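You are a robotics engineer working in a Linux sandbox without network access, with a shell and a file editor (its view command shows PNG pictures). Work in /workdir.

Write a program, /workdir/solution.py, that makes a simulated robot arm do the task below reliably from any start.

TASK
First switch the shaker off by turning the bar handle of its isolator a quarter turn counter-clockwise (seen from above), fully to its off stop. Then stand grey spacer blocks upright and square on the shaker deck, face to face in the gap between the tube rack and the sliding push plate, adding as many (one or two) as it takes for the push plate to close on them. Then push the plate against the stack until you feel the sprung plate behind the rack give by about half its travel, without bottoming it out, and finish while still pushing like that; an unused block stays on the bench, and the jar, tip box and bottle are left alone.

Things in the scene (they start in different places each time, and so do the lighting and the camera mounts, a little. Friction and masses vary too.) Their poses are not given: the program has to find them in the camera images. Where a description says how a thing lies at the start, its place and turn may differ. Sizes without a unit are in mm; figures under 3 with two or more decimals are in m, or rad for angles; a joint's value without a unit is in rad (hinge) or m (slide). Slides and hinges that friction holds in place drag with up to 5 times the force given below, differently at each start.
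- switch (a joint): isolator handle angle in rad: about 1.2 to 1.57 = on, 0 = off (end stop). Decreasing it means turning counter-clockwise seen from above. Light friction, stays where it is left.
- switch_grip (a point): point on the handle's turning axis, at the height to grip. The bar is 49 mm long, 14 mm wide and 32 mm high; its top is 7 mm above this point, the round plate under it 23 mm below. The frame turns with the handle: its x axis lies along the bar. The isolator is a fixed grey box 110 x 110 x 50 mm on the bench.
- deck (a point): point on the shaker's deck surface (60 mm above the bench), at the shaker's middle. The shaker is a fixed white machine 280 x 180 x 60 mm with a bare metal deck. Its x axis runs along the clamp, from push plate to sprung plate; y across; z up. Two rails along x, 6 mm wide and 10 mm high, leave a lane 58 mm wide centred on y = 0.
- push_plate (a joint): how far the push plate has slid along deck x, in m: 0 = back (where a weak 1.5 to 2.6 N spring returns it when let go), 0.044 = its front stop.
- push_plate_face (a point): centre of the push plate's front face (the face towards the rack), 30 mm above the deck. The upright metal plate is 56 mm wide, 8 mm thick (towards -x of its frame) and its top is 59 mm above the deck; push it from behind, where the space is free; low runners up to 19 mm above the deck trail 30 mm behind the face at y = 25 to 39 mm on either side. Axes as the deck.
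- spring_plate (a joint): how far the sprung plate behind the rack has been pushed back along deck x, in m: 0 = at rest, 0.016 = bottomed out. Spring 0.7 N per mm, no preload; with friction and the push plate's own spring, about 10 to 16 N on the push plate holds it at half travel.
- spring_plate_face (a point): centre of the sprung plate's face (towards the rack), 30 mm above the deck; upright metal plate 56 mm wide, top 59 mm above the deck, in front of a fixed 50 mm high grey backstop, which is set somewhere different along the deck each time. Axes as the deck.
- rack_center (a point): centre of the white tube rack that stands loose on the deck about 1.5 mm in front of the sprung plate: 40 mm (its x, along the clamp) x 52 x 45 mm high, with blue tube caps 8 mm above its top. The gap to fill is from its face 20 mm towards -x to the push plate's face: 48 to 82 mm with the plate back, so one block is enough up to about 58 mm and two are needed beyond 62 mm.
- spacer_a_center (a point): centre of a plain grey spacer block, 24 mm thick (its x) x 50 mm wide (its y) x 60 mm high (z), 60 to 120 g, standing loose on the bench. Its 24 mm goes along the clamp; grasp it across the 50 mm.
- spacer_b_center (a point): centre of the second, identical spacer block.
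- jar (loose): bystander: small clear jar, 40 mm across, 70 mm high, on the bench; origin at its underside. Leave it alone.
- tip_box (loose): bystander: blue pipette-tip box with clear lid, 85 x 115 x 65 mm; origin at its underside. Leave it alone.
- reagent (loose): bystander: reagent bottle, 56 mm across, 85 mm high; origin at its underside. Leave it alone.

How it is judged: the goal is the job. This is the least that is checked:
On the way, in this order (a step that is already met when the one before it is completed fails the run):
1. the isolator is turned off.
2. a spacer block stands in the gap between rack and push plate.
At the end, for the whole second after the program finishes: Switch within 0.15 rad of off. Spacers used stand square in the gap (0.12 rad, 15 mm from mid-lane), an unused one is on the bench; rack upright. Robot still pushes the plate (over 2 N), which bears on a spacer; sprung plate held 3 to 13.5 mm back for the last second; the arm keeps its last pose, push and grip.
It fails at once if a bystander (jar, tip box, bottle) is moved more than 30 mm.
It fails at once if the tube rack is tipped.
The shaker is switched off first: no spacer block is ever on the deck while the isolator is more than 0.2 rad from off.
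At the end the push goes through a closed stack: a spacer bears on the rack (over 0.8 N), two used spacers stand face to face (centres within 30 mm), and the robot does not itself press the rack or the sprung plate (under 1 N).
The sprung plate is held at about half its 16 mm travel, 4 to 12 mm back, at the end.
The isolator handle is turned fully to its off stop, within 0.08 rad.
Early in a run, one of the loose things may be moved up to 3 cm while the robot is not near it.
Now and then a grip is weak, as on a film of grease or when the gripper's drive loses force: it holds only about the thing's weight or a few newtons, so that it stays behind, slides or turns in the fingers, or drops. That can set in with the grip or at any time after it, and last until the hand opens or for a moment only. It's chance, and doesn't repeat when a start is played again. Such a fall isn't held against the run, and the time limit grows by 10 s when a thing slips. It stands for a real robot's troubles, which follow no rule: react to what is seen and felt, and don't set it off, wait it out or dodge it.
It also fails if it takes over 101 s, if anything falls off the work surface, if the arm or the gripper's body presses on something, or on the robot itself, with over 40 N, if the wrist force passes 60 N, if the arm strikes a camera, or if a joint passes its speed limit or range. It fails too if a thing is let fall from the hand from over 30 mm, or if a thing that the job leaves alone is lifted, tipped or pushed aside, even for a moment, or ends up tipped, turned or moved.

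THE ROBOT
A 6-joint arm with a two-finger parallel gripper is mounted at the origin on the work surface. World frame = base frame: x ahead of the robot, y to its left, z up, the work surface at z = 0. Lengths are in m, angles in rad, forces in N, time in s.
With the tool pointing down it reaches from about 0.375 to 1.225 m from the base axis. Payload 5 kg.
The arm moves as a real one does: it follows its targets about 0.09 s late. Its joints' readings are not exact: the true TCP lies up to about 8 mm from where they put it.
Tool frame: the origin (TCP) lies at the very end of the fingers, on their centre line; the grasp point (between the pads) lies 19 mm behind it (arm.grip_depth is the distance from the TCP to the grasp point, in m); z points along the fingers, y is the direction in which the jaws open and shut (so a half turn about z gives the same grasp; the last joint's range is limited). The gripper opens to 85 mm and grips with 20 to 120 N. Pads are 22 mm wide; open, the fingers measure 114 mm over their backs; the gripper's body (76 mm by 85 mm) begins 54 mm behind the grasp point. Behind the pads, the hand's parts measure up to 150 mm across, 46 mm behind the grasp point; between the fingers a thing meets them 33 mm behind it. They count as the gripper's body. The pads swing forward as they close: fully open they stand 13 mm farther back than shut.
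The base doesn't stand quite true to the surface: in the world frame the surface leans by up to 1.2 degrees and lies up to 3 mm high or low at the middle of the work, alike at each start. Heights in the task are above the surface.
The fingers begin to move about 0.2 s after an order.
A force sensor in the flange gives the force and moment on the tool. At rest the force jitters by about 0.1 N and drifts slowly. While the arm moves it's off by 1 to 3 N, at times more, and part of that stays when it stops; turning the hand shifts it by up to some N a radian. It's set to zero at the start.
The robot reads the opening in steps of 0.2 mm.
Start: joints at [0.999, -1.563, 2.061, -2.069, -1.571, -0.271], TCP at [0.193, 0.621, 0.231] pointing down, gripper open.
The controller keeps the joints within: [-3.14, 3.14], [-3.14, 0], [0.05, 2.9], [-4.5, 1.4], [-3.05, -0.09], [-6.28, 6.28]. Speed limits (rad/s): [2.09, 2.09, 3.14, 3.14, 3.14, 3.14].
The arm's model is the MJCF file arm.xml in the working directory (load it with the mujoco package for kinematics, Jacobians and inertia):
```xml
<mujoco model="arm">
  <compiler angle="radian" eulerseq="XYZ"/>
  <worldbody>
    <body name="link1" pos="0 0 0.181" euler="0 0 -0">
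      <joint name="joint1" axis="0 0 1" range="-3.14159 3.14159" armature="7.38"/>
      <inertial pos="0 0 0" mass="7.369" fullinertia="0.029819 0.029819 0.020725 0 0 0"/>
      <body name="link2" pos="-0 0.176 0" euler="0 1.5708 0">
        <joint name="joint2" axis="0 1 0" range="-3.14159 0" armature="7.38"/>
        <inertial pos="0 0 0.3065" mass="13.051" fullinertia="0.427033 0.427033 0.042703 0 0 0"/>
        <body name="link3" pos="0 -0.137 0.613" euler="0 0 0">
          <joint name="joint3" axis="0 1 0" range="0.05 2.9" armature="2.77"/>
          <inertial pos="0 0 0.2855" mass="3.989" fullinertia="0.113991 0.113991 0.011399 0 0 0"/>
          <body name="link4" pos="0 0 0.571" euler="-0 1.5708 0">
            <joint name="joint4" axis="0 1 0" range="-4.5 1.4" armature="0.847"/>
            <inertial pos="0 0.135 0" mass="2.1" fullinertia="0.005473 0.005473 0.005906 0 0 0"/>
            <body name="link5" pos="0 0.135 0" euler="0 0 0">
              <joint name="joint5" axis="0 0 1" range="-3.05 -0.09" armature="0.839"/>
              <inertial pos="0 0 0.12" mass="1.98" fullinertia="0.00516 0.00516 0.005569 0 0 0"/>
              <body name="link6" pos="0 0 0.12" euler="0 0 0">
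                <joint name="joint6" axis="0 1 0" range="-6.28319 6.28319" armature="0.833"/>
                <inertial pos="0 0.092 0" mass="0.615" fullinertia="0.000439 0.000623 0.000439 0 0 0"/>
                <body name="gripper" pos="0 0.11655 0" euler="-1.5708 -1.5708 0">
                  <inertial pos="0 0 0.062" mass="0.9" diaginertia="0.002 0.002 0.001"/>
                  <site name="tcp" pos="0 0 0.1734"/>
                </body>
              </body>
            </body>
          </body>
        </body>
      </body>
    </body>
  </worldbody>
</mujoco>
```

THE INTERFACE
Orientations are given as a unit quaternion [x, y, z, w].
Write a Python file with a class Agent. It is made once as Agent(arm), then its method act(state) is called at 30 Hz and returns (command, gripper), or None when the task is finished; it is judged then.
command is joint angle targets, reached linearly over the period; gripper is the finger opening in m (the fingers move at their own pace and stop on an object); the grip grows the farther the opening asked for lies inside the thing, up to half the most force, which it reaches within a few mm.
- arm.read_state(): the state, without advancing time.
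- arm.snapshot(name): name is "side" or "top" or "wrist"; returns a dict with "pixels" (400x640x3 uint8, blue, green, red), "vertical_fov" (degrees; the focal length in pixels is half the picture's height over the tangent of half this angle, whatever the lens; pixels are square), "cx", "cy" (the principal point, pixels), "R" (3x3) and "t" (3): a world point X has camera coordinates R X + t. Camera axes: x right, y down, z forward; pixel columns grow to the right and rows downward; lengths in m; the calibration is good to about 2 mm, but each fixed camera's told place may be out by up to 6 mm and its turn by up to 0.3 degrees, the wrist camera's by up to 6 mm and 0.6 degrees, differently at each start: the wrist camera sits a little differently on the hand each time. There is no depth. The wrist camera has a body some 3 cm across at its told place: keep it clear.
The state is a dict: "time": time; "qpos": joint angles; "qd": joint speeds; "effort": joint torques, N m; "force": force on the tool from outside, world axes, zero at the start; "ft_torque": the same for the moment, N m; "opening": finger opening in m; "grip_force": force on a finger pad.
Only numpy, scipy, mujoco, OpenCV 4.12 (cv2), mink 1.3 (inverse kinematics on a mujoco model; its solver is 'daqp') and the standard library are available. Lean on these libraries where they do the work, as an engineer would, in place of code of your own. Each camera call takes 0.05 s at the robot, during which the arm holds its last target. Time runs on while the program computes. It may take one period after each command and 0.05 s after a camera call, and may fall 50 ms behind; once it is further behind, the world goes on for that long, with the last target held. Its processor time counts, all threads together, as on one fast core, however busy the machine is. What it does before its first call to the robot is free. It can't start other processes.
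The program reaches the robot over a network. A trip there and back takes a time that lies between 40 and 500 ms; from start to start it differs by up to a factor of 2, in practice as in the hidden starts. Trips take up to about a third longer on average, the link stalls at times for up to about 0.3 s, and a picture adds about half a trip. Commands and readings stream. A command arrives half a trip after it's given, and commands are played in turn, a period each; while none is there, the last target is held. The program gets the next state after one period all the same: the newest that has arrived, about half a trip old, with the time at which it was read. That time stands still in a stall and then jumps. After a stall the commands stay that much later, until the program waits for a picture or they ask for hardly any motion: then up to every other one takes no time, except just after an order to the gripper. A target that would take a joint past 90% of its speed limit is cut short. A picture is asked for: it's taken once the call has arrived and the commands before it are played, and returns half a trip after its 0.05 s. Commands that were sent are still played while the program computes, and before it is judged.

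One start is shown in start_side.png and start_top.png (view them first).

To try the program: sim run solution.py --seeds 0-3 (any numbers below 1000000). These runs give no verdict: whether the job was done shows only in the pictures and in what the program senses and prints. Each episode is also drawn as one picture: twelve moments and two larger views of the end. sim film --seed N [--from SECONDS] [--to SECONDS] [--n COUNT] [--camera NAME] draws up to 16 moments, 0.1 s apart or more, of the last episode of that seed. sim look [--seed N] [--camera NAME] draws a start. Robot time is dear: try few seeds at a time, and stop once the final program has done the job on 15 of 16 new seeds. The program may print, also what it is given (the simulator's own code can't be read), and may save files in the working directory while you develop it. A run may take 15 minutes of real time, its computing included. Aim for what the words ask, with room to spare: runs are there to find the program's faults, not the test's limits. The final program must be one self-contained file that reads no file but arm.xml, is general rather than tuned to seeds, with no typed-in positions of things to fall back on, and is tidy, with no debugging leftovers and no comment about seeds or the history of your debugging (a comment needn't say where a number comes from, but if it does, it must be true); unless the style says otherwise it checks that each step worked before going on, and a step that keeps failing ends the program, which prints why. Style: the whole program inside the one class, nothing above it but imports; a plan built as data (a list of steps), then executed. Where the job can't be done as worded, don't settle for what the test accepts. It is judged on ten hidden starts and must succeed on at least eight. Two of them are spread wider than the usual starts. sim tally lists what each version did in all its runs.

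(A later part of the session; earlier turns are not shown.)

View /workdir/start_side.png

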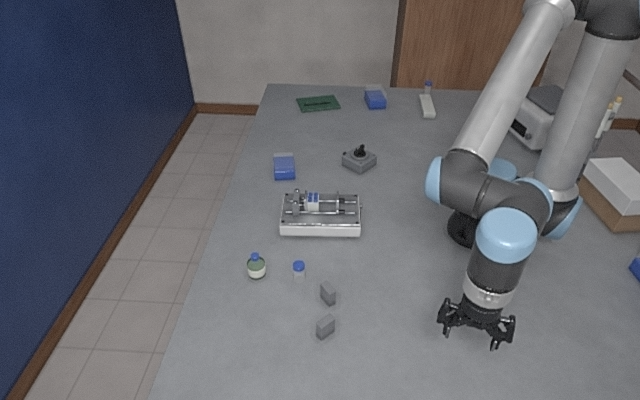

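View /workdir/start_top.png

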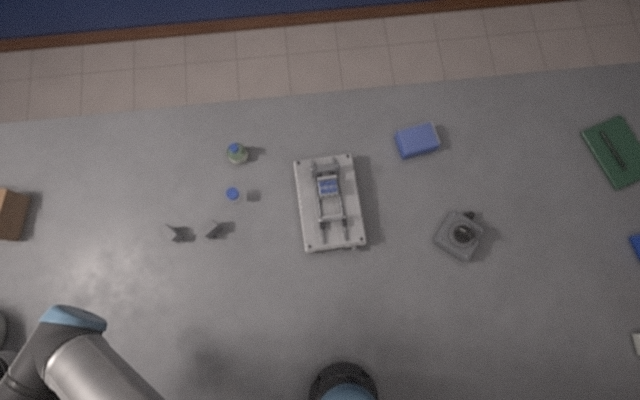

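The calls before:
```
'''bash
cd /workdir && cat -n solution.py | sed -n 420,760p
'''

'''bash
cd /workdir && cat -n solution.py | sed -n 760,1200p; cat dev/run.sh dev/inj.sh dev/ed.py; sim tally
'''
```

```text
   420	        self.opening = self.OPEN
   421	        for _ in range(3):
   422	            yaw = self.nearest(self.yaw_of(self.upright_twin(guess)), self.yaw_of(self.deck) + 0.2, np.pi)
   423	            height = self.height_of(guess) + 0.095
   424	            if self.shaker_distance(guess[:3, 3]) < 0.03:
   425	                height = max(height, self.TRAVEL_HEIGHT)
   426	            centred = self.on_bench(guess[:3, 3], height, yaw)
   427	            yield from self.travel(centred @ self.frame(-0.02 if height < 0.2 else -0.05))
   428	            view = yield from self.look_down()
   429	            self.note_bystanders(view, guess)
   430	            found = [entry for entry in self.spot_spacers(view, guess, radius=0.07 if height < 0.2 else 0.22)
   431	                     if entry[1] > 0.62]
   432	            if not found:
   433	                self.mistaken.append(guess)
   434	                raise self.Fault("no spacer where one was expected")
   435	            fresh = [entry for entry in found if all(self.distance(entry[0], other) > 0.03 for other in self.loose)]
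   436	            guess = (fresh or found)[0][0]
   437	            self.report(f"DBG spacer {[round(float(q), 2) for _, q in found]} {np.round(self.relative(centred, guess)[:2, 3], 4)} z {self.height_of(guess):.4f}")
   438	            if self.distance(guess, centred) < 0.02 and height - self.height_of(guess) < 0.15:
   439	                break
   440	        self.loose = [other for other in self.loose if self.distance(other, guess) > 0.03]
   441	        return guess
   442	
   443	    def upright_twin(self, spacer):
   444	        """Upright pose at a spacer's centre, with y along its width, or its thickness if that is more level."""
   445	        axes = self.relative(self.bench, spacer)[:3, :2]
   446	        across = axes[:, 1] if abs(axes[2, 1]) < 0.7 else axes[:, 0]
   447	        yaw = np.arctan2(-across[0], across[1]) + self.yaw_of(self.bench)
   448	        return self.on_bench(spacer[:3, 3], self.height_of(spacer), yaw)
   449	
   450	    def half_sizes(self, spacer):
   451	        """Half the extent of a spacer along the axes of its upright twin."""
   452	        return np.abs(self.relative(self.upright_twin(spacer), spacer)[:3, :3]) @ self.SPACER / 2
   453	
   454	    def choose_grip(self, spacer):
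   455	        """The most useful grip on a spacer that has room for the hand, or else the roomiest."""
   456	        twin, half = self.upright_twin(spacer), self.half_sizes(spacer)
   457	        if abs(self.relative(twin, spacer)[2, 2]) > 0.7:
   458	            ways = [(turn, 0.0, 0.0, depth) for turn in (0, np.pi / 2) for depth in (self.GRIP_DEPTH, 0.019)]
   459	        else:   # lying: a hand that leans over one end can turn it upright
   460	            ways = [(0, lean, 0.004 * np.sign(lean), min(2 * half[2] - 0.011, 0.025)) for lean in (-0.75, 0.75)]
   461	            ways += [(turn, 0.0, 0.0, min(2 * half[2] - 0.012, 0.025)) for turn in (0, np.pi / 2)]
   462	        others = [other for other in self.loose if other is not spacer]
   463	        grips = []
   464	        for turn, lean, along, depth in ways:
   465	            yaw = self.yaw_of(twin) + turn
   466	            turn += self.nearest(yaw, self.yaw_of(self.deck) + 0.2, np.pi) - yaw
   467	            hand = twin @ self.frame(rz=turn) @ self.frame(along, 0, half[2] - depth, ry=lean)
   468	            width = self.SPACER[np.abs(self.relative(hand, spacer)[1, :3]).argmax()]
   469	            room = self.clearance(hand[None], width + self.FINGER_PLAY, others)[0]
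   470	            grips.append(SimpleNamespace(hand=hand, width=width, room=room))
   471	        return next((grip for grip in grips if grip.room > 0.003), max(grips, key=lambda grip: grip.room))
   472	
   473	    def pick(self, spacer):
   474	        """Grip a spacer and note its pose in the hand."""
   475	        grip = self.choose_grip(spacer)
   476	        self.report(f"DBG grip room {grip.room:.4f} width {grip.width}")
   477	        self.require(grip.room > -0.002, "no room for the hand round this spacer")
   478	        self.opening = grip.width + self.FINGER_PLAY
   479	        over = self.raised(grip.hand, self.height_of(spacer) + 0.05)
   480	        if self.relative(self.hand(), grip.hand)[0, 0] < 0.9:
   481	            yield from self.move(self.raised(grip.hand, self.TRAVEL_HEIGHT + 0.02))
   482	        yield from self.move(over, speed=0.3)
   483	        blocked = yield from self.move(grip.hand, speed=0.07, limit=10.0)
   484	        if blocked or not (yield from self.close_on(grip.width, self.SQUEEZE)):
   485	            yield from self.let_go(grip.width)
   486	            self.expect_spacer(spacer)
   487	            raise self.Fault("could not grip the spacer")
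   488	        self.held_width = grip.width
   489	        self.held = self.relative(grip.hand, self.nearest_twin(grip.hand, spacer))
   490	        self.picked_from, self.may_be_on_deck = spacer, False
   491	
   492	    def nearest_twin(self, base, spacer):
   493	        """Of the four poses in which a spacer looks the same, the one turned most like the base."""
   494	        twins = spacer @ self.symmetries
   495	        turned = self.relative(base, twins)
   496	        return twins[(2 * turned[:, 2, 2] + turned[:, 1, 1]).argmax()]
   497	
   498	    def gripping(self):
   499	        return (self.held is not None and self.state["grip_force"] > 0.2
   500	                and abs(self.state["opening"] - self.held_width) < 0.003)
   501	
   502	    def held_square(self):
   503	        return self.held[1, 1] > 0.9 and self.held[2, 2] > np.cos(0.12)
   504	
   505	    def carry(self, place):
   506	        """Bring the held spacer over a place and see how it sits in the hand."""
   507	        self.opening = self.held_width - self.SQUEEZE
   508	        goal = place @ np.linalg.inv(self.held)
   509	        height = self.height_of(goal) - self.height_of(place) + self.CARRY_HEIGHT
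   510	        yield from self.move(self.raised(self.hand(), height), self.raised(goal, height), speed=0.5)
   511	        yield from self.check_grip()
   512	        view = yield from self.look_down(mask=False)
   513	        yield from self.check_grip()
   514	        self.held = self.sight_held(view)
   515	
   516	    def check_grip(self):
   517	        """Raise a fault if the spacer is gone, after noting where to look for it."""
   518	        if self.gripping():
   519	            return
   520	        lost = self.hand(self.last_held)
   521	        rise = self.height_of(lost) - self.height_of(self.picked_from)
   522	        if self.distance(lost, self.picked_from) < 0.02 and rise < 0.06:
   523	            self.expect_spacer(self.picked_from)
   524	        else:
   525	            self.expect_spacer(self.on_bench(lost[:3, 3], self.TRAVEL_HEIGHT, self.yaw_of(lost)))
   526	        yield from self.let_go(self.held_width)
   527	        raise self.Fault("the spacer slipped out of the fingers")
   528	
   529	    def sight_held(self, view):
   530	        """Pose of the spacer in the hand, in which it may have slid down or turned about the jaws' axis."""
   531	        pad = self.frame(z=0.015)
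   532	        slides = view.hand @ self.frame(z=np.arange(-0.030, 0.004, 0.001)) @ self.held
   533	        x, z, turn = self.grid(np.arange(-0.006, 0.007, 0.002), np.arange(-0.030, 0.006, 0.002),
   534	                               np.arange(-1.0, 1.01, 0.04))
   535	        turns = view.hand @ pad @ self.frame(x, 0, z, ry=turn) @ np.linalg.inv(pad) @ self.held
   536	        guesses = [view.hand @ self.held, self.best_of([view], self.spacer_edges, slides, coarse=True, summed=True)]
   537	        guesses += [self.best_of([view], self.spacer_edges, turns, coarse=coarse, summed=True)
   538	                    for coarse in (True, False)]
   539	        fits = np.array([self.fit([view], self.spacer_edges, guess, xy=0.0015, z=0.002, tilt=0.02, samples=200,
   540	                                  rounds=6, coarse=0)[0] for guess in guesses])
   541	        evidence = self.score([view], self.spacer_edges, fits, summed=True)
   542	        seen = self.relative(view.hand, fits[evidence.argmax()])
   543	        seen[1, 3] = 0      # the jaws centre it
   544	        change = self.relative(self.held, seen)
   545	        self.report(f"DBG held {evidence.round()} {change[:3, 3].round(4)} {change[0, 2]:.3f} op {self.state['opening']:.4f} gf {self.state['grip_force']:.1f}")
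   546	        moved = np.linalg.norm(change[:3, 3]) > 0.006 or change[2, 2] < np.cos(0.07)
   547	        return seen if moved and evidence.max() > 1.15 * evidence[0] else self.held
   548	
   549	    def set_down(self, place):
   550	        """Lower the held spacer until it is felt to touch, and let go; returns False if it snags on the way."""
   551	        hand = place @ np.linalg.inv(self.held)
   552	        down = self.height_of(hand)
   553	        # Below this height a spacer that slid, or the fingers if it dropped, may touch at any moment.
   554	        clear = max(self.height_of(place) + self.half_sizes(place)[2], down + 0.006)
   555	        self.opening = self.held_width - 0.0004     # lightly, so that a snagged spacer slides
   556	        yield from self.move(self.raised(hand, self.height_of(self.hand())), speed=0.1)
   557	        yield from self.check_grip()
   558	        stopped = yield from self.move(self.raised(hand, clear), speed=0.1, limit=8.0)
   559	        if not stopped:
   560	            yield from self.creep_down(down)
   561	        self.report(f"DBG down {stopped} {self.height_of(self.hand()) - down:.4f} op {self.state['opening']:.4f} gf {self.state['grip_force']:.1f}")
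   562	        yield from self.check_grip()
   563	        if stopped:
   564	            return False
   565	        yield from self.let_go(self.held_width)
   566	        return True
   567	
   568	    def let_go(self, width):
   569	        self.held = None
   570	        yield from self.open_to(width + self.FINGER_PLAY)
   571	        yield from self.move(self.raised(self.hand(), self.height_of(self.hand()) + 0.055), speed=0.25)
   572	        self.opening = self.OPEN
   573	
   574	    def next_slot(self):
   575	        """Pose of the next spacer in the gap, with the free length shared out round it."""
   576	        front = self.rack_x - self.RACK_HALF
   577	        if self.stack:
   578	            front = self.relative(self.deck, self.stack[-1])[0, 3] - self.SPACER[0] / 2
   579	        to_come = self.spacers_needed - len(self.stack)
   580	        room = (front - self.plate_x - to_come * self.SPACER[0]) / (to_come + 1)
   581	        return self.deck @ self.frame(front - room - self.SPACER[0] / 2, 0, self.SPACER[2] / 2)
   582	
   583	    def check_gap(self, slot):
   584	        """See that the spacer just set down stands square in the lane; returns its pose."""
   585	        yield from self.move(slot @ self.frame(-0.035, 0.01, 0.085))
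   586	        view = yield from self.look_down()
   587	        spacer, quality = self.fit([view], self.spacer_top_edges, slot, xy=0.005, z=0.001, yaw=0.12,
   588	                                   samples=2000, coarse=0)
   589	        offset = self.relative(slot, spacer)
   590	        self.report(f"DBG placed {quality:.2f} {np.round(offset[:3, 3], 4)} {self.yaw_of(offset):.3f}")
   591	        if quality < 0.7 or not self.stands_in_gap(spacer):
   592	            self.expect_spacer(self.raised(slot, self.TRAVEL_HEIGHT))
   593	            raise self.Fault("the spacer does not stand where it was put")
   594	        return spacer
   595	
   596	    def stands_in_gap(self, spacer):
   597	        """Whether a spacer is upright and square in the lane, with room behind it for any still to come."""
   598	        pose = self.relative(self.deck, spacer)
   599	        x, y, z = pose[:3, 3]
   600	        behind = x - self.SPACER[0] / 2 - self.plate_x
   601	        wanted = self.SPACER[0] + 0.006 if len(self.stack) + 1 < self.spacers_needed else -0.003
   602	        return (min(pose[0, 0], pose[2, 2]) > np.cos(0.12) and abs(y) < 0.007
   603	                and abs(z - self.SPACER[2] / 2) < 0.005 and behind > wanted)
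   604	
   605	    def free_spot(self):
   606	        """A place on the bench near the hand where the held spacer can be put, upright if possible."""
   607	        posture = np.eye(4)
   608	        if self.held[2, 2] < 0.5:
   609	            posture[:3, :3] = np.round(self.held[:3, :3])
   610	        half = np.abs(posture[2, :3]) @ self.SPACER / 2
   611	        x, y, yaw = self.grid(*[np.arange(-0.15, 0.16, 0.03)] * 2, np.arange(-1.75, 1.8, 0.35))
   612	        spots = self.searched @ self.frame(x, y, half, rz=yaw - self.yaw_of(self.searched)) @ posture
   613	        room = np.minimum(self.clearance(spots @ np.linalg.inv(self.held), self.OPEN, self.loose),
   614	                          self.gap_to_things(spots[:, :3, 3], self.loose) - 0.05)
   615	        merit = (np.minimum(room, 0.03) - 0.03 * self.distance(spots, self.hand())
   616	                 - 0.002 * np.abs(yaw - self.yaw_of(self.hand())))
   617	        return spots[np.where(self.reachable(spots[:, :3, 3], -0.06), merit, -1).argmax()]
   618	
   619	    def obstacles(self, spacers):
   620	        """What stands on the bench, as (pose, half sides, corner radius, height)."""
   621	        lane_end = self.rack_x - self.RACK_HALF
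   622	        things = [(self.deck, self.DECK_SIZE / 2, 0, self.DECK_HEIGHT),
   623	                  (self.deck @ self.frame(self.plate_x - 0.004), (0.004, 0.028), 0, 0.119),
   624	                  (self.deck @ self.frame(self.plate_x - 0.015), (0.015, 0.039), 0, 0.079),
   625	                  (self.deck @ self.frame(lane_end + 0.025), (0.025, 0.028), 0, 0.119),
   626	                  (self.deck @ self.frame(lane_end + 0.085), (0.02, 0.05), 0, 0.118),
   627	                  (self.isolator, (0.055, 0.055), 0, self.BAR_TOP)]
   628	        things += [(self.deck @ self.frame(0, y), (0.12, 0.003), 0, 0.070) for y in (-0.032, 0.032)]
   629	        for spacer in self.stack + list(spacers):
   630	            half = self.half_sizes(spacer)
   631	            things.append((self.upright_twin(spacer), half[:2], 0, self.height_of(spacer) + half[2]))
   632	        return things + self.bystanders
   633	
   634	    def gap_to_things(self, points, spacers=()):
   635	        heights = self.apply(np.linalg.inv(self.bench), points)[..., 2]
   636	        gaps = []
   637	        for pose, half, radius, top in self.obstacles(spacers):
   638	            outside = np.abs(self.apply(np.linalg.inv(pose), points)[..., :2]) - half
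   639	            beside = np.linalg.norm(np.maximum(outside, 0), axis=-1) + np.minimum(outside.max(-1), 0) - radius
   640	            gaps.append(np.maximum(beside, heights - top))
   641	        return np.min(gaps, axis=0)
   642	
   643	    def clearance(self, hands, opening, spacers):
   644	        """Least gap between the hand, taken as a set of balls, and the things round it."""
   645	        pad = opening / 2 + 0.004
   646	        balls = [(x, side * y, z, radius) for side in (-1, 1) for x, y, z, radius in (
   647	            (-0.007, pad, 0.008, 0.004), (0.007, pad, 0.008, 0.004), (0, pad + 0.003, 0.022, 0.009),
   648	            (0, pad + 0.006, 0.042, 0.013), (0, 0.055, 0.075, 0.020))]
   649	        balls += [(0, 0, 0.110, 0.048), (0, 0, 0.170, 0.050), (0, 0, 0.290, 0.090), (*self.mount[:3, 3], 0.025)]
   650	        balls = np.array(balls)
   651	        centres = np.einsum("bij,nj->bni", hands[:, :3, :3], balls[:, :3]) + hands[:, None, :3, 3]
   652	        room = (self.gap_to_things(centres, spacers) - balls[:, 3]).min(1)
   653	        return np.where(self.reachable(centres[:, -2], 0.02), room, -1.0)
   654	
   655	    def spot_spacers(self, view, near=None, radius=np.inf):
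   656	        """[pose, quality] of what looks like a spacer on the bench, best first."""
   657	        poses = self.spacer_guesses(view, 0.0)
   658	        centres = poses[:, :3, 3]
   659	        possible = self.reachable(centres, 0.06) & (self.gap_to_things(centres) > 0.007)
   660	        if near is not None:
   661	            possible &= self.distance(poses, near) < radius
   662	        guesses = self.best_few([view], poses[possible], 10 if self.may_lie else 6)
   663	        fits = self.best_fits([view], [self.fit_resting([view], pose) for pose in guesses])
   664	        found = [[pose, quality] for i, (pose, quality) in enumerate(fits)
   665	                 if all(self.distance(pose, other) > 0.05 for other, _ in fits[:i])]
   666	        return sorted(found, key=lambda entry: -entry[1])
   667	
   668	    def spacer_guesses(self, view, floor):
   669	        """Poses of a spacer at rest on a floor that put an edge of its upper face on a line in the picture."""
   670	        grey = cv2.log(view.pixels.astype(np.float32).mean(2) + 20)
   671	        detail = np.clip(128 + 500 * (grey - cv2.GaussianBlur(grey, (0, 0), 4)) * view.clear, 0, 255)
   672	        lines = cv2.createLineSegmentDetector().detect(detail.astype(np.uint8))[0]
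   673	        self.require(lines is not None, "the picture is blank")
   674	        poses = []
   675	        for posture in self.postures if self.may_lie else self.postures[:1]:
   676	            length, width, height = np.abs(posture[:3, :3] @ self.SPACER)
   677	            ends = self.back_project(view, lines.reshape(-1, 2), floor + height)
   678	            start, end = self.apply(np.linalg.inv(self.bench), ends).reshape(-1, 2, 3).transpose(1, 0, 2)
   679	            (x, y, _), (dx, dy, _) = (start + end).T / 2, (end - start).T
   680	            seen, on_line = np.hypot(dx, dy), self.frame(x, y, floor + height / 2, rz=np.arctan2(dy, dx))
   681	            for along, across, turn in ((length, width, 0), (width, length, np.pi / 2)):
   682	                i, side, slide = self.grid(np.flatnonzero((seen > 0.4 * along) & (seen < 1.25 * along)),
   683	                                           (-0.5, 0.5), np.linspace(-0.5, 0.5, 7))
   684	                shift = self.frame(slide * np.maximum(np.abs(along - seen[i]), 0.004), side * across, rz=turn)
   685	                poses.append(self.bench @ on_line[i] @ shift @ posture)
   686	        return np.concatenate(poses)
   687	
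   688	    def best_few(self, views, poses, count, coarse=False):
   689	        """The spacer poses that explain most of the pictures, leaving out near repeats."""
   690	        chosen = []
   691	        scores = self.score(views, self.spacer_edges, poses, coarse, summed=True) if len(poses) else np.zeros(1)
   692	        while len(chosen) < count and scores.max() > 0:
   693	            chosen.append(poses[scores.argmax()])
   694	            scores[np.linalg.norm(poses[:, :3, 3] - chosen[-1][:3, 3], axis=1) < 0.006] = 0
   695	        return chosen
   696	
   697	    def best_fits(self, views, fits):
   698	        return sorted(fits, key=lambda entry: -self.score(views, self.spacer_edges, entry[0][None], summed=True)[0])
   699	
   700	    def fit_resting(self, views, spacer):
   701	        """Refine the pose of a spacer that rests on one of its faces."""
   702	        level = self.on_bench(spacer[:3, 3], self.height_of(spacer))
   703	        posture = self.relative(level, spacer)
   704	        pose, quality = self.fit(views, self.spacer_edges @ posture[:3, :3].T, level,
   705	                                 xy=0.002, z=0.0005, yaw=0.06, samples=200, rounds=5, coarse=0)
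   706	        return pose @ posture, quality
   707	
   708	    # ------------------------------------------------------------------- clamp
   709	
   710	    def press_clamp(self):
   711	        """Push the plate until the sprung plate is felt, and seen, to have given half its travel."""
   712	        def hand(travel, height=0.036):
   713	            return self.deck @ self.frame(self.plate_x - self.PLATE_THICKNESS - self.PAD_HALF + travel, 0, height)
   714	
   715	        def travel_now():
   716	            return self.relative(hand(0), self.hand(self.state["qpos"]))[0, 3]
   717	
   718	        def push_now():
   719	            return -self.state["force"] @ self.deck[:3, 0]
   720	
   721	        closed = self.rack_x - self.RACK_HALF - self.plate_x - len(self.stack) * self.SPACER[0] + self.RACK_PLAY
   722	        longest = self.PLATE_TRAVEL - 0.0005
   723	        if self.height_of(self.hand()) < self.height_of(hand(0, 0.06)):
   724	            yield from self.move(hand(-0.008), speed=0.05)
   725	        self.opening = 0.0
   726	        yield from self.move(hand(-0.008, 0.085))
   727	        yield from self.open_to(0.0)
   728	        self.require(not (yield from self.move(hand(-0.008), speed=0.1, limit=10.0)), "no room behind the push plate")
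   729	        yield from self.settle()
   730	        idle = yield from self.average(push_now)
   731	
   732	        jammed = yield from self.move(hand(closed - 0.006), speed=0.025, limit=15.0)
   733	        self.require(not jammed, "the plate jams before the stack has closed")
   734	        felt = []
   735	        for travel in np.arange(closed - 0.006, min(closed + 0.006, longest), 0.005 / self.RATE):
   736	            self.require(push_now() - idle < self.MOST_PUSH, "the stack does not give")
   737	            self.joints = self.solve(hand(travel), self.joints)
   738	            yield
   739	            felt.append((travel_now(), push_now()))
   740	        for _ in self.settle():
   741	            yield
   742	            felt.append((travel_now(), push_now()))
   743	        onset = self.spring_onset(*np.array(felt).T)
   744	        self.report(f"DBG closed {closed:.4f} onset {onset:.4f}")
   745	        self.require(abs(onset - closed) < 0.004, "the sprung plate is not felt where the stack should close")
   746	
   747	        travel = onset + self.HALF_TRAVEL
   748	        for _ in range(2):
   749	            travel = min(travel, longest)
   750	            yield from self.move(hand(travel), speed=0.008)
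   751	            view = yield from self.look_down()
   752	            rack, quality = self.sight_rack(view, self.deck, self.rack_x + np.arange(-0.004, 0.020, 0.001))
   753	            given = self.relative(self.deck, rack)[0, 3] - self.rack_x - self.RACK_PLAY
   754	            push = (yield from self.average(push_now)) - idle
   755	            self.report(f"pushing with {push:.1f} N; the sprung plate has given {(travel - onset) * 1e3:.1f} mm "
   756	                        f"by feel and {given * 1e3:.1f} mm by sight {quality:.2f}")
   757	            if quality < 0.4 or abs(given - self.HALF_TRAVEL) < 0.0015:
   758	                break
   759	            travel += np.clip(self.HALF_TRAVEL - given, -0.003, 0.003)
   760	        self.require(4.0 < push < self.MOST_PUSH, "the push is not that of a half-pressed spring")
```

```text
   760	        self.require(4.0 < push < self.MOST_PUSH, "the push is not that of a half-pressed spring")
   761	        self.require(quality < 0.4 or abs(given - self.HALF_TRAVEL) < 0.0035, "the rack has not moved as far as felt")
   762	
   763	    @staticmethod
   764	    def spring_onset(travel, push):
   765	        """Travel at which the push leaves the steady drag of the plate and spacers for good."""
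   766	        drag = np.median(push[travel < travel.min() + 0.004])
   767	        return travel[np.flatnonzero(median_filter(push, 7) < drag + 1.2)[-1]]
   768	
   769	    # ------------------------------------------------------------------ motion
   770	
   771	    def hand(self, joints=None):
   772	        """Pose of the hand at these joint angles, by default the commanded ones."""
   773	        self.robot.update(self.joints if joints is None else joints)
   774	        return self.robot.get_transform_frame_to_world("tcp", "site").as_matrix() @ self.flip
   775	
   776	    def solve(self, hand, start):
   777	        self.robot.update(start)
   778	        self.tcp_task.set_target(mink.SE3.from_matrix(hand @ self.flip))
   779	        for _ in range(20):
   780	            step = mink.solve_ik(self.robot, [self.tcp_task], 1.0, "daqp", damping=1e-8)
   781	            self.robot.integrate_inplace(step, 1.0)
   782	            if np.abs(self.tcp_task.compute_error(self.robot)).max() < 3e-5:
   783	                return self.robot.q
   784	        raise self.Fault("a pose is out of reach")
   785	
   786	    def move(self, *goals, speed=0.7, turn_rate=2.2, limit=np.inf):
   787	        """Move through the goals in straight minimum-jerk legs that overlap to round the corners.
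   788	
   789	        Stops if the force on the hand changes by more than the limit or the load is lost,
   790	        and returns whether it did.
   791	        """
   792	        marks = np.array([np.r_[pose[:3, 3], Rotation.from_matrix(pose[:3, :3]).as_euler("ZYX")]
   793	                          for pose in (self.hand(), *goals)])
   794	        marks[:, 3] = self.nearest(marks[:, 3], np.arctan2(marks[:, 1], marks[:, 0]), 2 * np.pi)
   795	        legs = np.diff(marks, axis=0)
   796	        lengths, turns = np.linalg.norm(legs[:, :3], axis=1), np.abs(legs[:, 3:]).max(1)
   797	        times = np.max([1.875 * lengths / speed, np.sqrt(5.8 * lengths / 2.0),
   798	                        1.875 * turns / turn_rate, np.sqrt(5.8 * turns / 9.0)], axis=0) + 0.05
   799	        starts = np.r_[0, np.cumsum(times[:-1] - 0.4 * np.minimum(times[:-1], times[1:]))]
   800	        duration = starts[-1] + times[-1]
   801	        clock = np.linspace(0, duration, int(np.ceil(duration * self.RATE)) + 1)
   802	        phase = np.clip((clock[1:, None] - starts) / times, 0, 1)
   803	        path = [self.joints]
   804	        for mark in marks[0] + (10 * phase ** 3 - 15 * phase ** 4 + 6 * phase ** 5) @ legs:
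   805	            pose = self.frame(*mark[:3], *Rotation.from_euler("ZYX", mark[3:]).as_rotvec())
   806	            path.append(self.solve(pose, path[-1]))
   807	        path = np.array(path)
   808	        stretch = max(1.0, (np.abs(np.diff(path, axis=0)) / clock[1] / self.JOINT_SPEED).max())
   809	        if limit < np.inf:
   810	            yield from self.settle()
   811	        rest = np.array(self.state["force"])
   812	        now, pace, carrying = 0.0, 1.0, self.gripping()
   813	        while now < duration and pace > 0:
   814	            if np.linalg.norm(self.state["force"] - rest) > limit:
   815	                yield from self.back_off()
   816	                return True
   817	            if pace < 1 or (carrying and not self.gripping()):
   818	                pace = max(pace - 0.2, 0)
   819	            now += pace / (stretch * self.RATE)
   820	            self.joints = np.array([np.interp(now, clock, angles) for angles in path.T])
   821	            yield
   822	        return pace < 1
   823	
   824	    def back_off(self):
   825	        """Return to where the arm was last read to be."""
   826	        for self.joints in np.linspace(self.joints, self.state["qpos"], 4)[1:]:
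   827	            yield
   828	        yield from self.settle()
   829	
   830	    def travel(self, goal, height=TRAVEL_HEIGHT, speed=0.7):
   831	        """Move to the goal, keeping above everything on the bench on the way."""
   832	        here = self.hand()
   833	        goals = [goal]
   834	        if np.linalg.norm(goal[:2, 3] - here[:2, 3]) > 0.06:
   835	            if self.height_of(here) < height - 0.012:
   836	                goals.insert(0, self.raised(here, height))
   837	            if self.height_of(goal) < height - 0.012:
   838	                goals.insert(-1, self.raised(goal, height))
   839	        yield from self.move(*goals, speed=speed)
   840	
   841	    def creep_down(self, expected):
   842	        """Creep down to a touch expected at about this height, or until the load is lost.
   843	
   844	        The commands keep only a short lead on the readings, which limits the force however late these come.
   845	        """
   846	        yield from self.settle()
   847	        rest = yield from self.average(lambda: self.state["force"][2])
   848	        start = self.hand()
   849	        height = self.height_of(start)
   850	        for _ in range(15 * self.RATE):
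   851	            reached = self.height_of(self.hand(self.state["qpos"]))
   852	            if self.state["force"][2] - rest > 2.5 or not self.gripping() or reached < expected - 0.010:
   853	                break
   854	            lead = 0.0022 if reached > expected + 0.004 else 0.0012
   855	            height = min(height, max(height - lead / 5, reached - lead))
   856	            self.joints = self.solve(self.raised(start, height), self.joints)
   857	            yield
   858	        self.joints = self.solve(self.raised(start, reached), self.joints)
   859	
   860	    def average(self, reading, periods=4):
   861	        total = 0.0
   862	        for _ in range(periods):
   863	            yield
   864	            total += reading()
   865	        return total / periods
   866	
   867	    def hold(self, periods):
   868	        for _ in range(periods):
   869	            yield
   870	
   871	    def settle(self):
   872	        """Wait until the readings show the arm at rest where it was sent."""
   873	        for _ in range(2 * self.RATE):
   874	            if np.abs(self.state["qpos"] - self.joints).max() < 0.003 and np.abs(self.state["qd"]).max() < 0.015:
   875	                return
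   876	            yield
   877	
   878	    def open_to(self, opening):
   879	        self.opening = opening
   880	        for _ in range(2 * self.RATE):
   881	            yield
   882	            if abs(self.state["opening"] - opening) < 0.004:
   883	                return
   884	
   885	    def close_on(self, width, squeeze):
   886	        """Close on a thing of this width; returns whether it is then felt firmly between the fingers."""
   887	        self.opening = width - squeeze
   888	        resting = 0
   889	        for _ in range(2 * self.RATE):
   890	            yield
   891	            resting += self.state["opening"] < width + 0.002
   892	            if resting > 5:
   893	                break
   894	        self.report(f"DBG closed on {self.state['opening']:.4f} {self.state['grip_force']:.1f}")
   895	        return self.state["grip_force"] > 10 and abs(self.state["opening"] - width) < 0.003
   896	
   897	    # ---------------------------------------------------------------- geometry
   898	
   899	    @staticmethod
   900	    def frame(x=0.0, y=0.0, z=0.0, rx=0.0, ry=0.0, rz=0.0):
   901	        """Pose from a shift and a rotation vector; arrays give an array of poses."""
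   902	        values = np.stack(np.broadcast_arrays(x, y, z, rx, ry, rz), axis=-1).astype(float)
   903	        shape = values.shape[:-1]
   904	        pose = np.zeros(shape + (4, 4))
   905	        pose[..., :3, :3] = Rotation.from_rotvec(values[..., 3:].reshape(-1, 3)).as_matrix().reshape(shape + (3, 3))
   906	        pose[..., :3, 3] = values[..., :3]
   907	        pose[..., 3, 3] = 1
   908	        return pose
   909	
   910	    @staticmethod
   911	    def apply(pose, points):
   912	        return points @ pose[:3, :3].T + pose[:3, 3]
   913	
   914	    @staticmethod
   915	    def relative(base, pose):
   916	        return np.linalg.inv(base) @ pose
   917	
   918	    @staticmethod
   919	    def distance(poses, other):
   920	        """Horizontal distance between poses."""
   921	        return np.linalg.norm(poses[..., :2, 3] - other[:2, 3], axis=-1)
   922	
   923	    @staticmethod
   924	    def grid(*axes):
   925	        return [axis.ravel() for axis in np.meshgrid(*axes)]
   926	
   927	    @staticmethod
   928	    def yaw_of(pose):
   929	        return np.arctan2(-pose[0, 1], pose[1, 1])
   930	
   931	    @staticmethod
   932	    def bearing_of(pose):
   933	        return np.arctan2(pose[1, 3], pose[0, 3])
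   934	
   935	    @staticmethod
   936	    def nearest(angle, wanted, period):
   937	        """The angle, changed by whole periods to lie nearest the wanted one."""
   938	        return angle + period * np.round((wanted - angle) / period)
   939	
   940	    def height_of(self, pose):
   941	        return self.relative(self.bench, pose)[2, 3]
   942	
   943	    def raised(self, pose, height):
   944	        return self.frame(*(self.bench[:3, 2] * (height - self.height_of(pose)))) @ pose
   945	
   946	    def on_bench(self, point, height=0.0, yaw=0.0):
   947	        """Upright pose over this point, at a height above the bench and a yaw in the world."""
   948	        x, y, _ = self.apply(np.linalg.inv(self.bench), point)
   949	        return self.bench @ self.frame(x, y, height, rz=yaw - self.yaw_of(self.bench))
   950	
   951	    def reachable(self, points, margin=0.0):
   952	        radius = np.hypot(points[..., 0], points[..., 1])
   953	        return (radius > self.REACH[0] - margin) & (radius < self.REACH[1]) & (points[..., 0] > 0.1)
   954	
   955	    def shaker_distance(self, points):
   956	        """Distance outside the shaker's footprint; negative inside it."""
   957	        return (np.abs(self.apply(np.linalg.inv(self.deck), points)[..., :2]) - self.DECK_SIZE / 2).max(-1)
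   958	
   959	    # ------------------------------------------------------------- edge models
   960	
   961	    def make_models(self):
   962	        """A model is an array of edges: two end points and the normals of the two faces there."""
   963	        self.deck_edges = np.vstack([self.rectangle(0.270, 0.170)] + [self.ring(0.005, p) for p in self.SCREWS])
   964	        self.screw_edges = self.ring(0.005)
   965	        self.cap_edges = np.vstack([self.ring(0.007, p) for p in self.CAPS])
   966	        self.plate_edges = np.vstack([self.box((0.008, 0.056, 0.048), (-0.004, 0, 0.035))]
   967	                                     + [self.rectangle(0.022, 0.014, (-0.019, y, 0.019)) for y in (-0.032, 0.032)])
   968	        self.dial_edges = np.vstack([self.ring(0.0367, (0, 0, 0.053), 12), self.ring(0.0263, (0, 0, 0.060), 12)])
   969	        self.lid_edges = np.vstack([self.rectangle(0.104, 0.104, (0, 0, 0.050)), self.dial_edges])
   970	        self.isolator_edges = np.vstack([self.lid_edges] + [self.ring(0.0035, (x, y, 0.0513), 6)
   971	                                                            for x in (-0.044, 0.044) for y in (-0.044, 0.044)])
   972	        self.handle_edges = np.vstack([self.box((0.049, 0.014, 0.030), (0, 0, self.BAR_TOP - 0.017)),
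   973	                                       self.rectangle(0.0187, 0.0026, (0.013, 0, self.BAR_TOP))])
   974	        self.spacer_edges = self.box(self.SPACER - 0.001)       # its edges are bevelled
   975	        self.spacer_top_edges = self.rectangle(*self.SPACER[:2] - 0.001, (0, 0, self.SPACER[2] / 2))
   976	        self.postures = [np.eye(4), self.frame(ry=np.pi / 2), self.frame(rx=np.pi / 2)]
   977	        self.symmetries = self.frame(0, 0, 0, *np.pi * np.eye(4)[:3])
   978	        (back, _, tip), (front, gap, _) = self.PAD_CORNERS[[0, -1]]
   979	        self.pad_edges = np.array([
   980	            [(a[0], side * a[1], a[2]), (b[0], side * b[1], b[2]), (0, 0, 1), (0, 0, 1)]
   981	            for side in (-1, 1) for a, b in (
   982	                ((front - 0.002, gap, tip), (back + 0.003, gap, tip)),
   983	                ((back, gap, tip + 0.004), (back, gap, tip + 0.022)),
   984	                ((front, gap + 0.001, tip), (front, gap + 0.006, tip)),
   985	                ((front, gap + 0.0013, tip + 0.002), (front, gap + 0.0013, tip + 0.030)))])
   986	
   987	    @staticmethod
   988	    def box(size, centre=(0, 0, 0)):
   989	        half, axes = np.array(size) / 2, np.eye(3)
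   990	        edges = []
   991	        for along, first, second in itertools.product(range(3), (-1, 1), (-1, 1)):
   992	            normals = first * axes[(along + 1) % 3], second * axes[(along + 2) % 3]
   993	            middle = centre + sum(normals) * half
   994	            edges.append([middle - axes[along] * half, middle + axes[along] * half, *normals])
   995	        return np.array(edges)
   996	
   997	    @staticmethod
   998	    def polygon(corners):
   999	        up = np.broadcast_to((0.0, 0.0, 1.0), corners.shape)
  1000	        return np.stack([corners, np.roll(corners, -1, axis=0), up, up], axis=1)
  1001	
  1002	    def rectangle(self, length, width, centre=(0, 0, 0)):
  1003	        return self.polygon(centre + np.array([(1, 1, 0), (-1, 1, 0), (-1, -1, 0), (1, -1, 0)]) * (length, width, 0) / 2)
  1004	
  1005	    def ring(self, radius, centre=(0, 0, 0), sides=8):
  1006	        angles = np.arange(sides) * 2 * np.pi / sides
  1007	        radius = radius / (1 - (np.pi / sides) ** 2 / 3)    # so that the sides straddle the circle
  1008	        return self.polygon(centre + radius * np.c_[np.cos(angles), np.sin(angles), np.zeros(sides)])
  1009	
  1010	    # ------------------------------------------------------------------ vision
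  1011	
  1012	    def look(self, name):
  1013	        shot = self.arm.snapshot(name)
  1014	        pixels = np.asarray(shot["pixels"])
  1015	        focal = len(pixels) / 2 / np.tan(np.radians(shot["vertical_fov"]) / 2)
  1016	        told = np.eye(4)
  1017	        told[:3, :3], told[:3, 3] = shot["R"], shot["t"]
  1018	        view = SimpleNamespace(name=name, pixels=pixels, told=told, gradients={},
  1019	                               clear=np.ones(pixels.shape[:2], np.float32),
  1020	                               lens=np.array([(focal, 0, shot["cx"]), (0, focal, shot["cy"]), (0, 0, 1)]))
  1021	        if name == "wrist":
  1022	            if self.told_mount is None:
  1023	                self.told_mount = self.mount = np.linalg.inv(told @ self.hand(self.state["qpos"]))
  1024	            view.hand = np.linalg.inv(self.told_mount @ told)
  1025	        return view
  1026	
  1027	    def look_down(self, mask=True):
  1028	        """Take a wrist picture once the arm has caught up with its commands."""
  1029	        yield from self.hold(5)
  1030	        view = self.look("wrist")
  1031	        if mask:
  1032	            self.mask_fingers(view)
  1033	        yield
  1034	        return view
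  1035	
  1036	    def mask_fingers(self, view):
  1037	        """Blank out the part of a wrist picture that the open gripper fills."""
  1038	        outline = np.array([(0.012, 0.2, 0.013), (0.012, 0.041, 0.013), (-0.012, 0.041, 0.013), (-0.012, 0.03, 0.03),
  1039	                            (-0.012, -0.03, 0.03), (-0.012, -0.041, 0.013), (0.012, -0.041, 0.013), (0.012, -0.2, 0.013),
  1040	                            (0, -0.2, 0.1), (0, 0.2, 0.1)])
  1041	        cv2.fillPoly(view.clear, [self.project(view, self.apply(view.hand, outline)).astype(np.int32)], 0)
  1042	
  1043	    def camera(self, view):
  1044	        """Transform from the world to the camera of a view."""
  1045	        return np.linalg.inv(view.hand @ self.mount) if view.name == "wrist" else view.told
  1046	
  1047	    def project(self, view, points):
  1048	        rays = self.apply(self.camera(view), points) @ view.lens.T
  1049	        return rays[..., :2] / rays[..., 2:]
  1050	
  1051	    def back_project(self, view, pixels, height):
  1052	        """World points seen at these pixels, at a height above the bench."""
  1053	        camera = np.linalg.inv(self.camera(view) @ self.bench)
  1054	        rays = np.c_[pixels, np.ones(len(pixels))] @ np.linalg.inv(view.lens).T @ camera[:3, :3].T
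  1055	        return self.apply(self.bench, camera[:3, 3] + rays * (height - camera[2, 3]) / rays[:, 2:])
  1056	
  1057	    def blue_patches(self, view, height):
  1058	        """(position, width) of the blue things within reach."""
  1059	        colour = cv2.GaussianBlur(view.pixels.astype(np.float32), (0, 0), 1.5)
  1060	        blue = (colour[..., 0] - colour[..., 1:].mean(2)) / (colour.mean(2) + 20)
  1061	        _, _, stats, centres = cv2.connectedComponentsWithStats((blue - np.median(blue) > 0.1).astype(np.uint8))
  1062	        points = self.back_project(view, centres, height)
  1063	        widths = np.sqrt(stats[:, cv2.CC_STAT_AREA]) * self.apply(self.camera(view), points)[:, 2] / view.lens[0, 0]
  1064	        return [(p, width) for p, width in zip(points, widths) if 0.012 < width < 0.2 and self.reachable(p, 0.05)]
  1065	
  1066	    def gradients(self, view, coarse):
  1067	        """Gradients of brightness and of hue, scaled by the contrast round about."""
  1068	        if coarse not in view.gradients:
  1069	            blur = 2.0 if coarse else 0.8
  1070	            blue, green, red = cv2.split(cv2.log(view.pixels.astype(np.float32) + 20))
  1071	            layers = (cv2.GaussianBlur((blue + green + red) / 3, (0, 0), blur),
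  1072	                      cv2.GaussianBlur(2 * green - blue - red, (0, 0), blur + 0.5))
  1073	            layers = [layer - cv2.GaussianBlur(layer, (0, 0), 3 * blur) for layer in layers]    # drops soft shadows
  1074	            slopes = [cv2.Sobel(layer, cv2.CV_32F, dx, 1 - dx, scale=1 / 8) for layer in layers for dx in (1, 0)]
  1075	            energy = cv2.GaussianBlur(sum(slope * slope for slope in slopes), (0, 0), 2 * blur + 1)
  1076	            gain = view.clear / np.sqrt(energy + (0.008 / blur) ** 2)
  1077	            view.gradients[coarse] = cv2.merge([slope * gain for slope in slopes])
  1078	        return view.gradients[coarse]
  1079	
  1080	    def score(self, views, edges, poses, coarse=False, points=6, summed=False):
  1081	        """For each pose, how well the model's visible edges lie on edges in the pictures.
  1082	
  1083	        The mean match is about 1 for a good fit. Summed over the edges instead, it also
  1084	        favours the poses that explain more of the picture.
  1085	        """
  1086	        edges = edges.astype(np.float32)
  1087	        along = ((np.arange(points) + 0.5) / points).astype(np.float32)
  1088	        total = 0
  1089	        for view in views:
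  1090	            seen = (self.camera(view) @ poses)[:, :3].astype(np.float32)
  1091	            eye = -np.einsum("bij,bi->bj", seen[:, :, :3], seen[:, :, 3])
  1092	            facing = np.maximum(*[eye @ edges[:, k].T - (edges[:, 0] * edges[:, k]).sum(1) for k in (2, 3)])
  1093	            visible = np.clip(facing / (0.05 * np.linalg.norm(eye, axis=1, keepdims=True)), 0, 1)
  1094	            camera = view.lens.astype(np.float32) @ seen
  1095	            rays = [camera[:, :, :3] @ edges[:, k].T + camera[:, :, 3:] for k in (0, 1)]
  1096	            start, end = [ray[:, :2] / np.maximum(ray[:, 2:], 1e-3) for ray in rays]
  1097	            span = end - start
  1098	            length = np.hypot(span[:, 0], span[:, 1]) + 1e-6
  1099	            cols, rows = [(start[:, k, :, None] + span[:, k, :, None] * along).reshape(len(poses), -1) for k in (0, 1)]
  1100	            slope = cv2.remap(self.gradients(view, coarse), cols, rows, cv2.INTER_LINEAR)
  1101	            slope = np.einsum("bekc->cbe", slope.reshape(len(poses), -1, points, 4)) / points
  1102	            dx, dy = span[:, 0] / length, span[:, 1] / length
  1103	            across = np.hypot(slope[0] * dy - slope[1] * dx, slope[2] * dy - slope[3] * dx)
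  1104	            match = across - 0.5 * np.abs(slope[0] * dx + slope[1] * dy)
  1105	            weight = visible * np.sqrt(length)
  1106	            if summed:
  1107	                total = total + ((match - 0.3) * weight).sum(1)
  1108	            else:
  1109	                total = total + (match * weight).sum(1) / (weight.sum(1) + 1e-6)
  1110	        return total / len(views)
  1111	
  1112	    def best_of(self, views, edges, poses, **options):
  1113	        return poses[self.score(views, edges, poses, **options).argmax()]
  1114	
  1115	    def fit(self, views, edges, pose, xy=0.0, z=0.0, tilt=0.0, yaw=0.0, samples=500, rounds=8, coarse=2):
  1116	        """Best pose within these spreads of the given one, by differential evolution; and its score."""
  1117	        spread = np.r_[np.broadcast_to(xy, 2), z, np.broadcast_to(tilt, 2), yaw]
  1118	        trials = self.random.uniform(-1, 1, (samples, 6)) * spread
  1119	        trials[0] = 0
  1120	        for stage in range(rounds):
  1121	            scores = self.score(views, edges, pose @ self.frame(*trials.T), coarse=stage < coarse)
  1122	            elite = trials[np.argsort(-scores)[:12]]
  1123	            base, plus, minus = [elite[self.random.integers(0, count, 120)] for count in (6, 12, 12)]
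  1124	            trials = base + 0.6 * (plus - minus) + self.random.normal(0, 0.02, base.shape) * spread
  1125	            trials = np.vstack([elite[:6], np.clip(trials, -1.5 * spread, 1.5 * spread)])
  1126	        return pose @ self.frame(*elite[0]), scores.max()
cd /workdir; cat solution.py $2 dev/log_tail.py > dev/dbg.py; sim run dev/dbg.py --seeds $1 > dev/out.txt; cat dev/out.txt | grep -v 'data/r_'
python - <<'P'
import re,os
for b in re.split(r'(?m)^(?=seed \d+: )',open('dev/out.txt').read()):
    m=re.match(r'seed (\d+):.*?(data/r_\d+.pkl)',b,re.S)
    if m: os.rename(m[2],f'data/r{m[1]}.pkl')
P
cd /workdir; sed "s/__D__/$2/; s/__K__/$3/" dev/inject.py > dev/inj.py; bash dev/run.sh $1 dev/inj.py | grep -v 'DBG blue\|closed on 0.013\|survey the\|from off\|printed\| run$'
class Ed:
    def __init__(e): e.s=open('/workdir/solution.py').read()
    def sub(e,a,b,new):
        i=e.s.index(a); j=e.s.index(b,i); e.s=e.s[:i]+new+e.s[j:]
    def rep(e,a,b):
        assert a in e.s,a; e.s=e.s.replace(a,b)
    def save(e): open('/workdir/solution.py','w').write(e.s)
versions 1-1: 2 runs
version 2, dev/collect.py: 1 runs, on seeds 0; peak wrist force 4 N, highest fall 0 mm, largest shift of a thing to be left alone 0 mm
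version 3, dev/collect.py: 8 runs, on seeds 1-8; peak wrist force 8 N, highest fall 0 mm, largest shift of a thing to be left alone 0 mm
version 4, dev/dbg.py: 1 runs, on seeds 0; peak wrist force 11 N, highest fall 3 mm, largest shift of a thing to be left alone 0 mm
version 5, dev/dbg.py: 4 runs, on seeds 1-4; peak wrist force 13 N, highest fall 22 mm, largest shift of a thing to be left alone 0 mm
version 6, dev/dbg.py: 4 runs, on seeds 1-2,5-6; peak wrist force 19 N, highest fall 0 mm, largest shift of a thing to be left alone 0 mm
version 7, dev/dbg.py: 1 runs, on seeds 7; peak wrist force 14 N, highest fall 53 mm, largest shift of a thing to be left alone 0 mm
version 8, dev/dbg.py: 1 runs, on seeds 8; peak wrist force 22 N, highest fall 50 mm, largest shift of a thing to be left alone 0 mm
version 9, dev/dbg.py: 1 runs, on seeds 9; peak wrist force 14 N, highest fall 0 mm, largest shift of a thing to be left alone 0 mm
version 10, dev/dbg.py: 1 runs, on seeds 10; peak wrist force 15 N, highest fall 62 mm, largest shift of a thing to be left alone 0 mm
version 11, dev/dbg.py: 1 runs, on seeds 11; peak wrist force 64 N, highest fall 55 mm, largest shift of a thing to be left alone 0 mm
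version 12, dev/dbg.py: 1 runs, on seeds 12; peak wrist force 3 N, highest fall 0 mm, largest shift of a thing to be left alone 0 mm
version 13, dev/dbg.py: 1 runs, on seeds 13; peak wrist force 15 N, highest fall 51 mm, largest shift of a thing to be left alone 0 mm
The program as it stands hasn't run.
```

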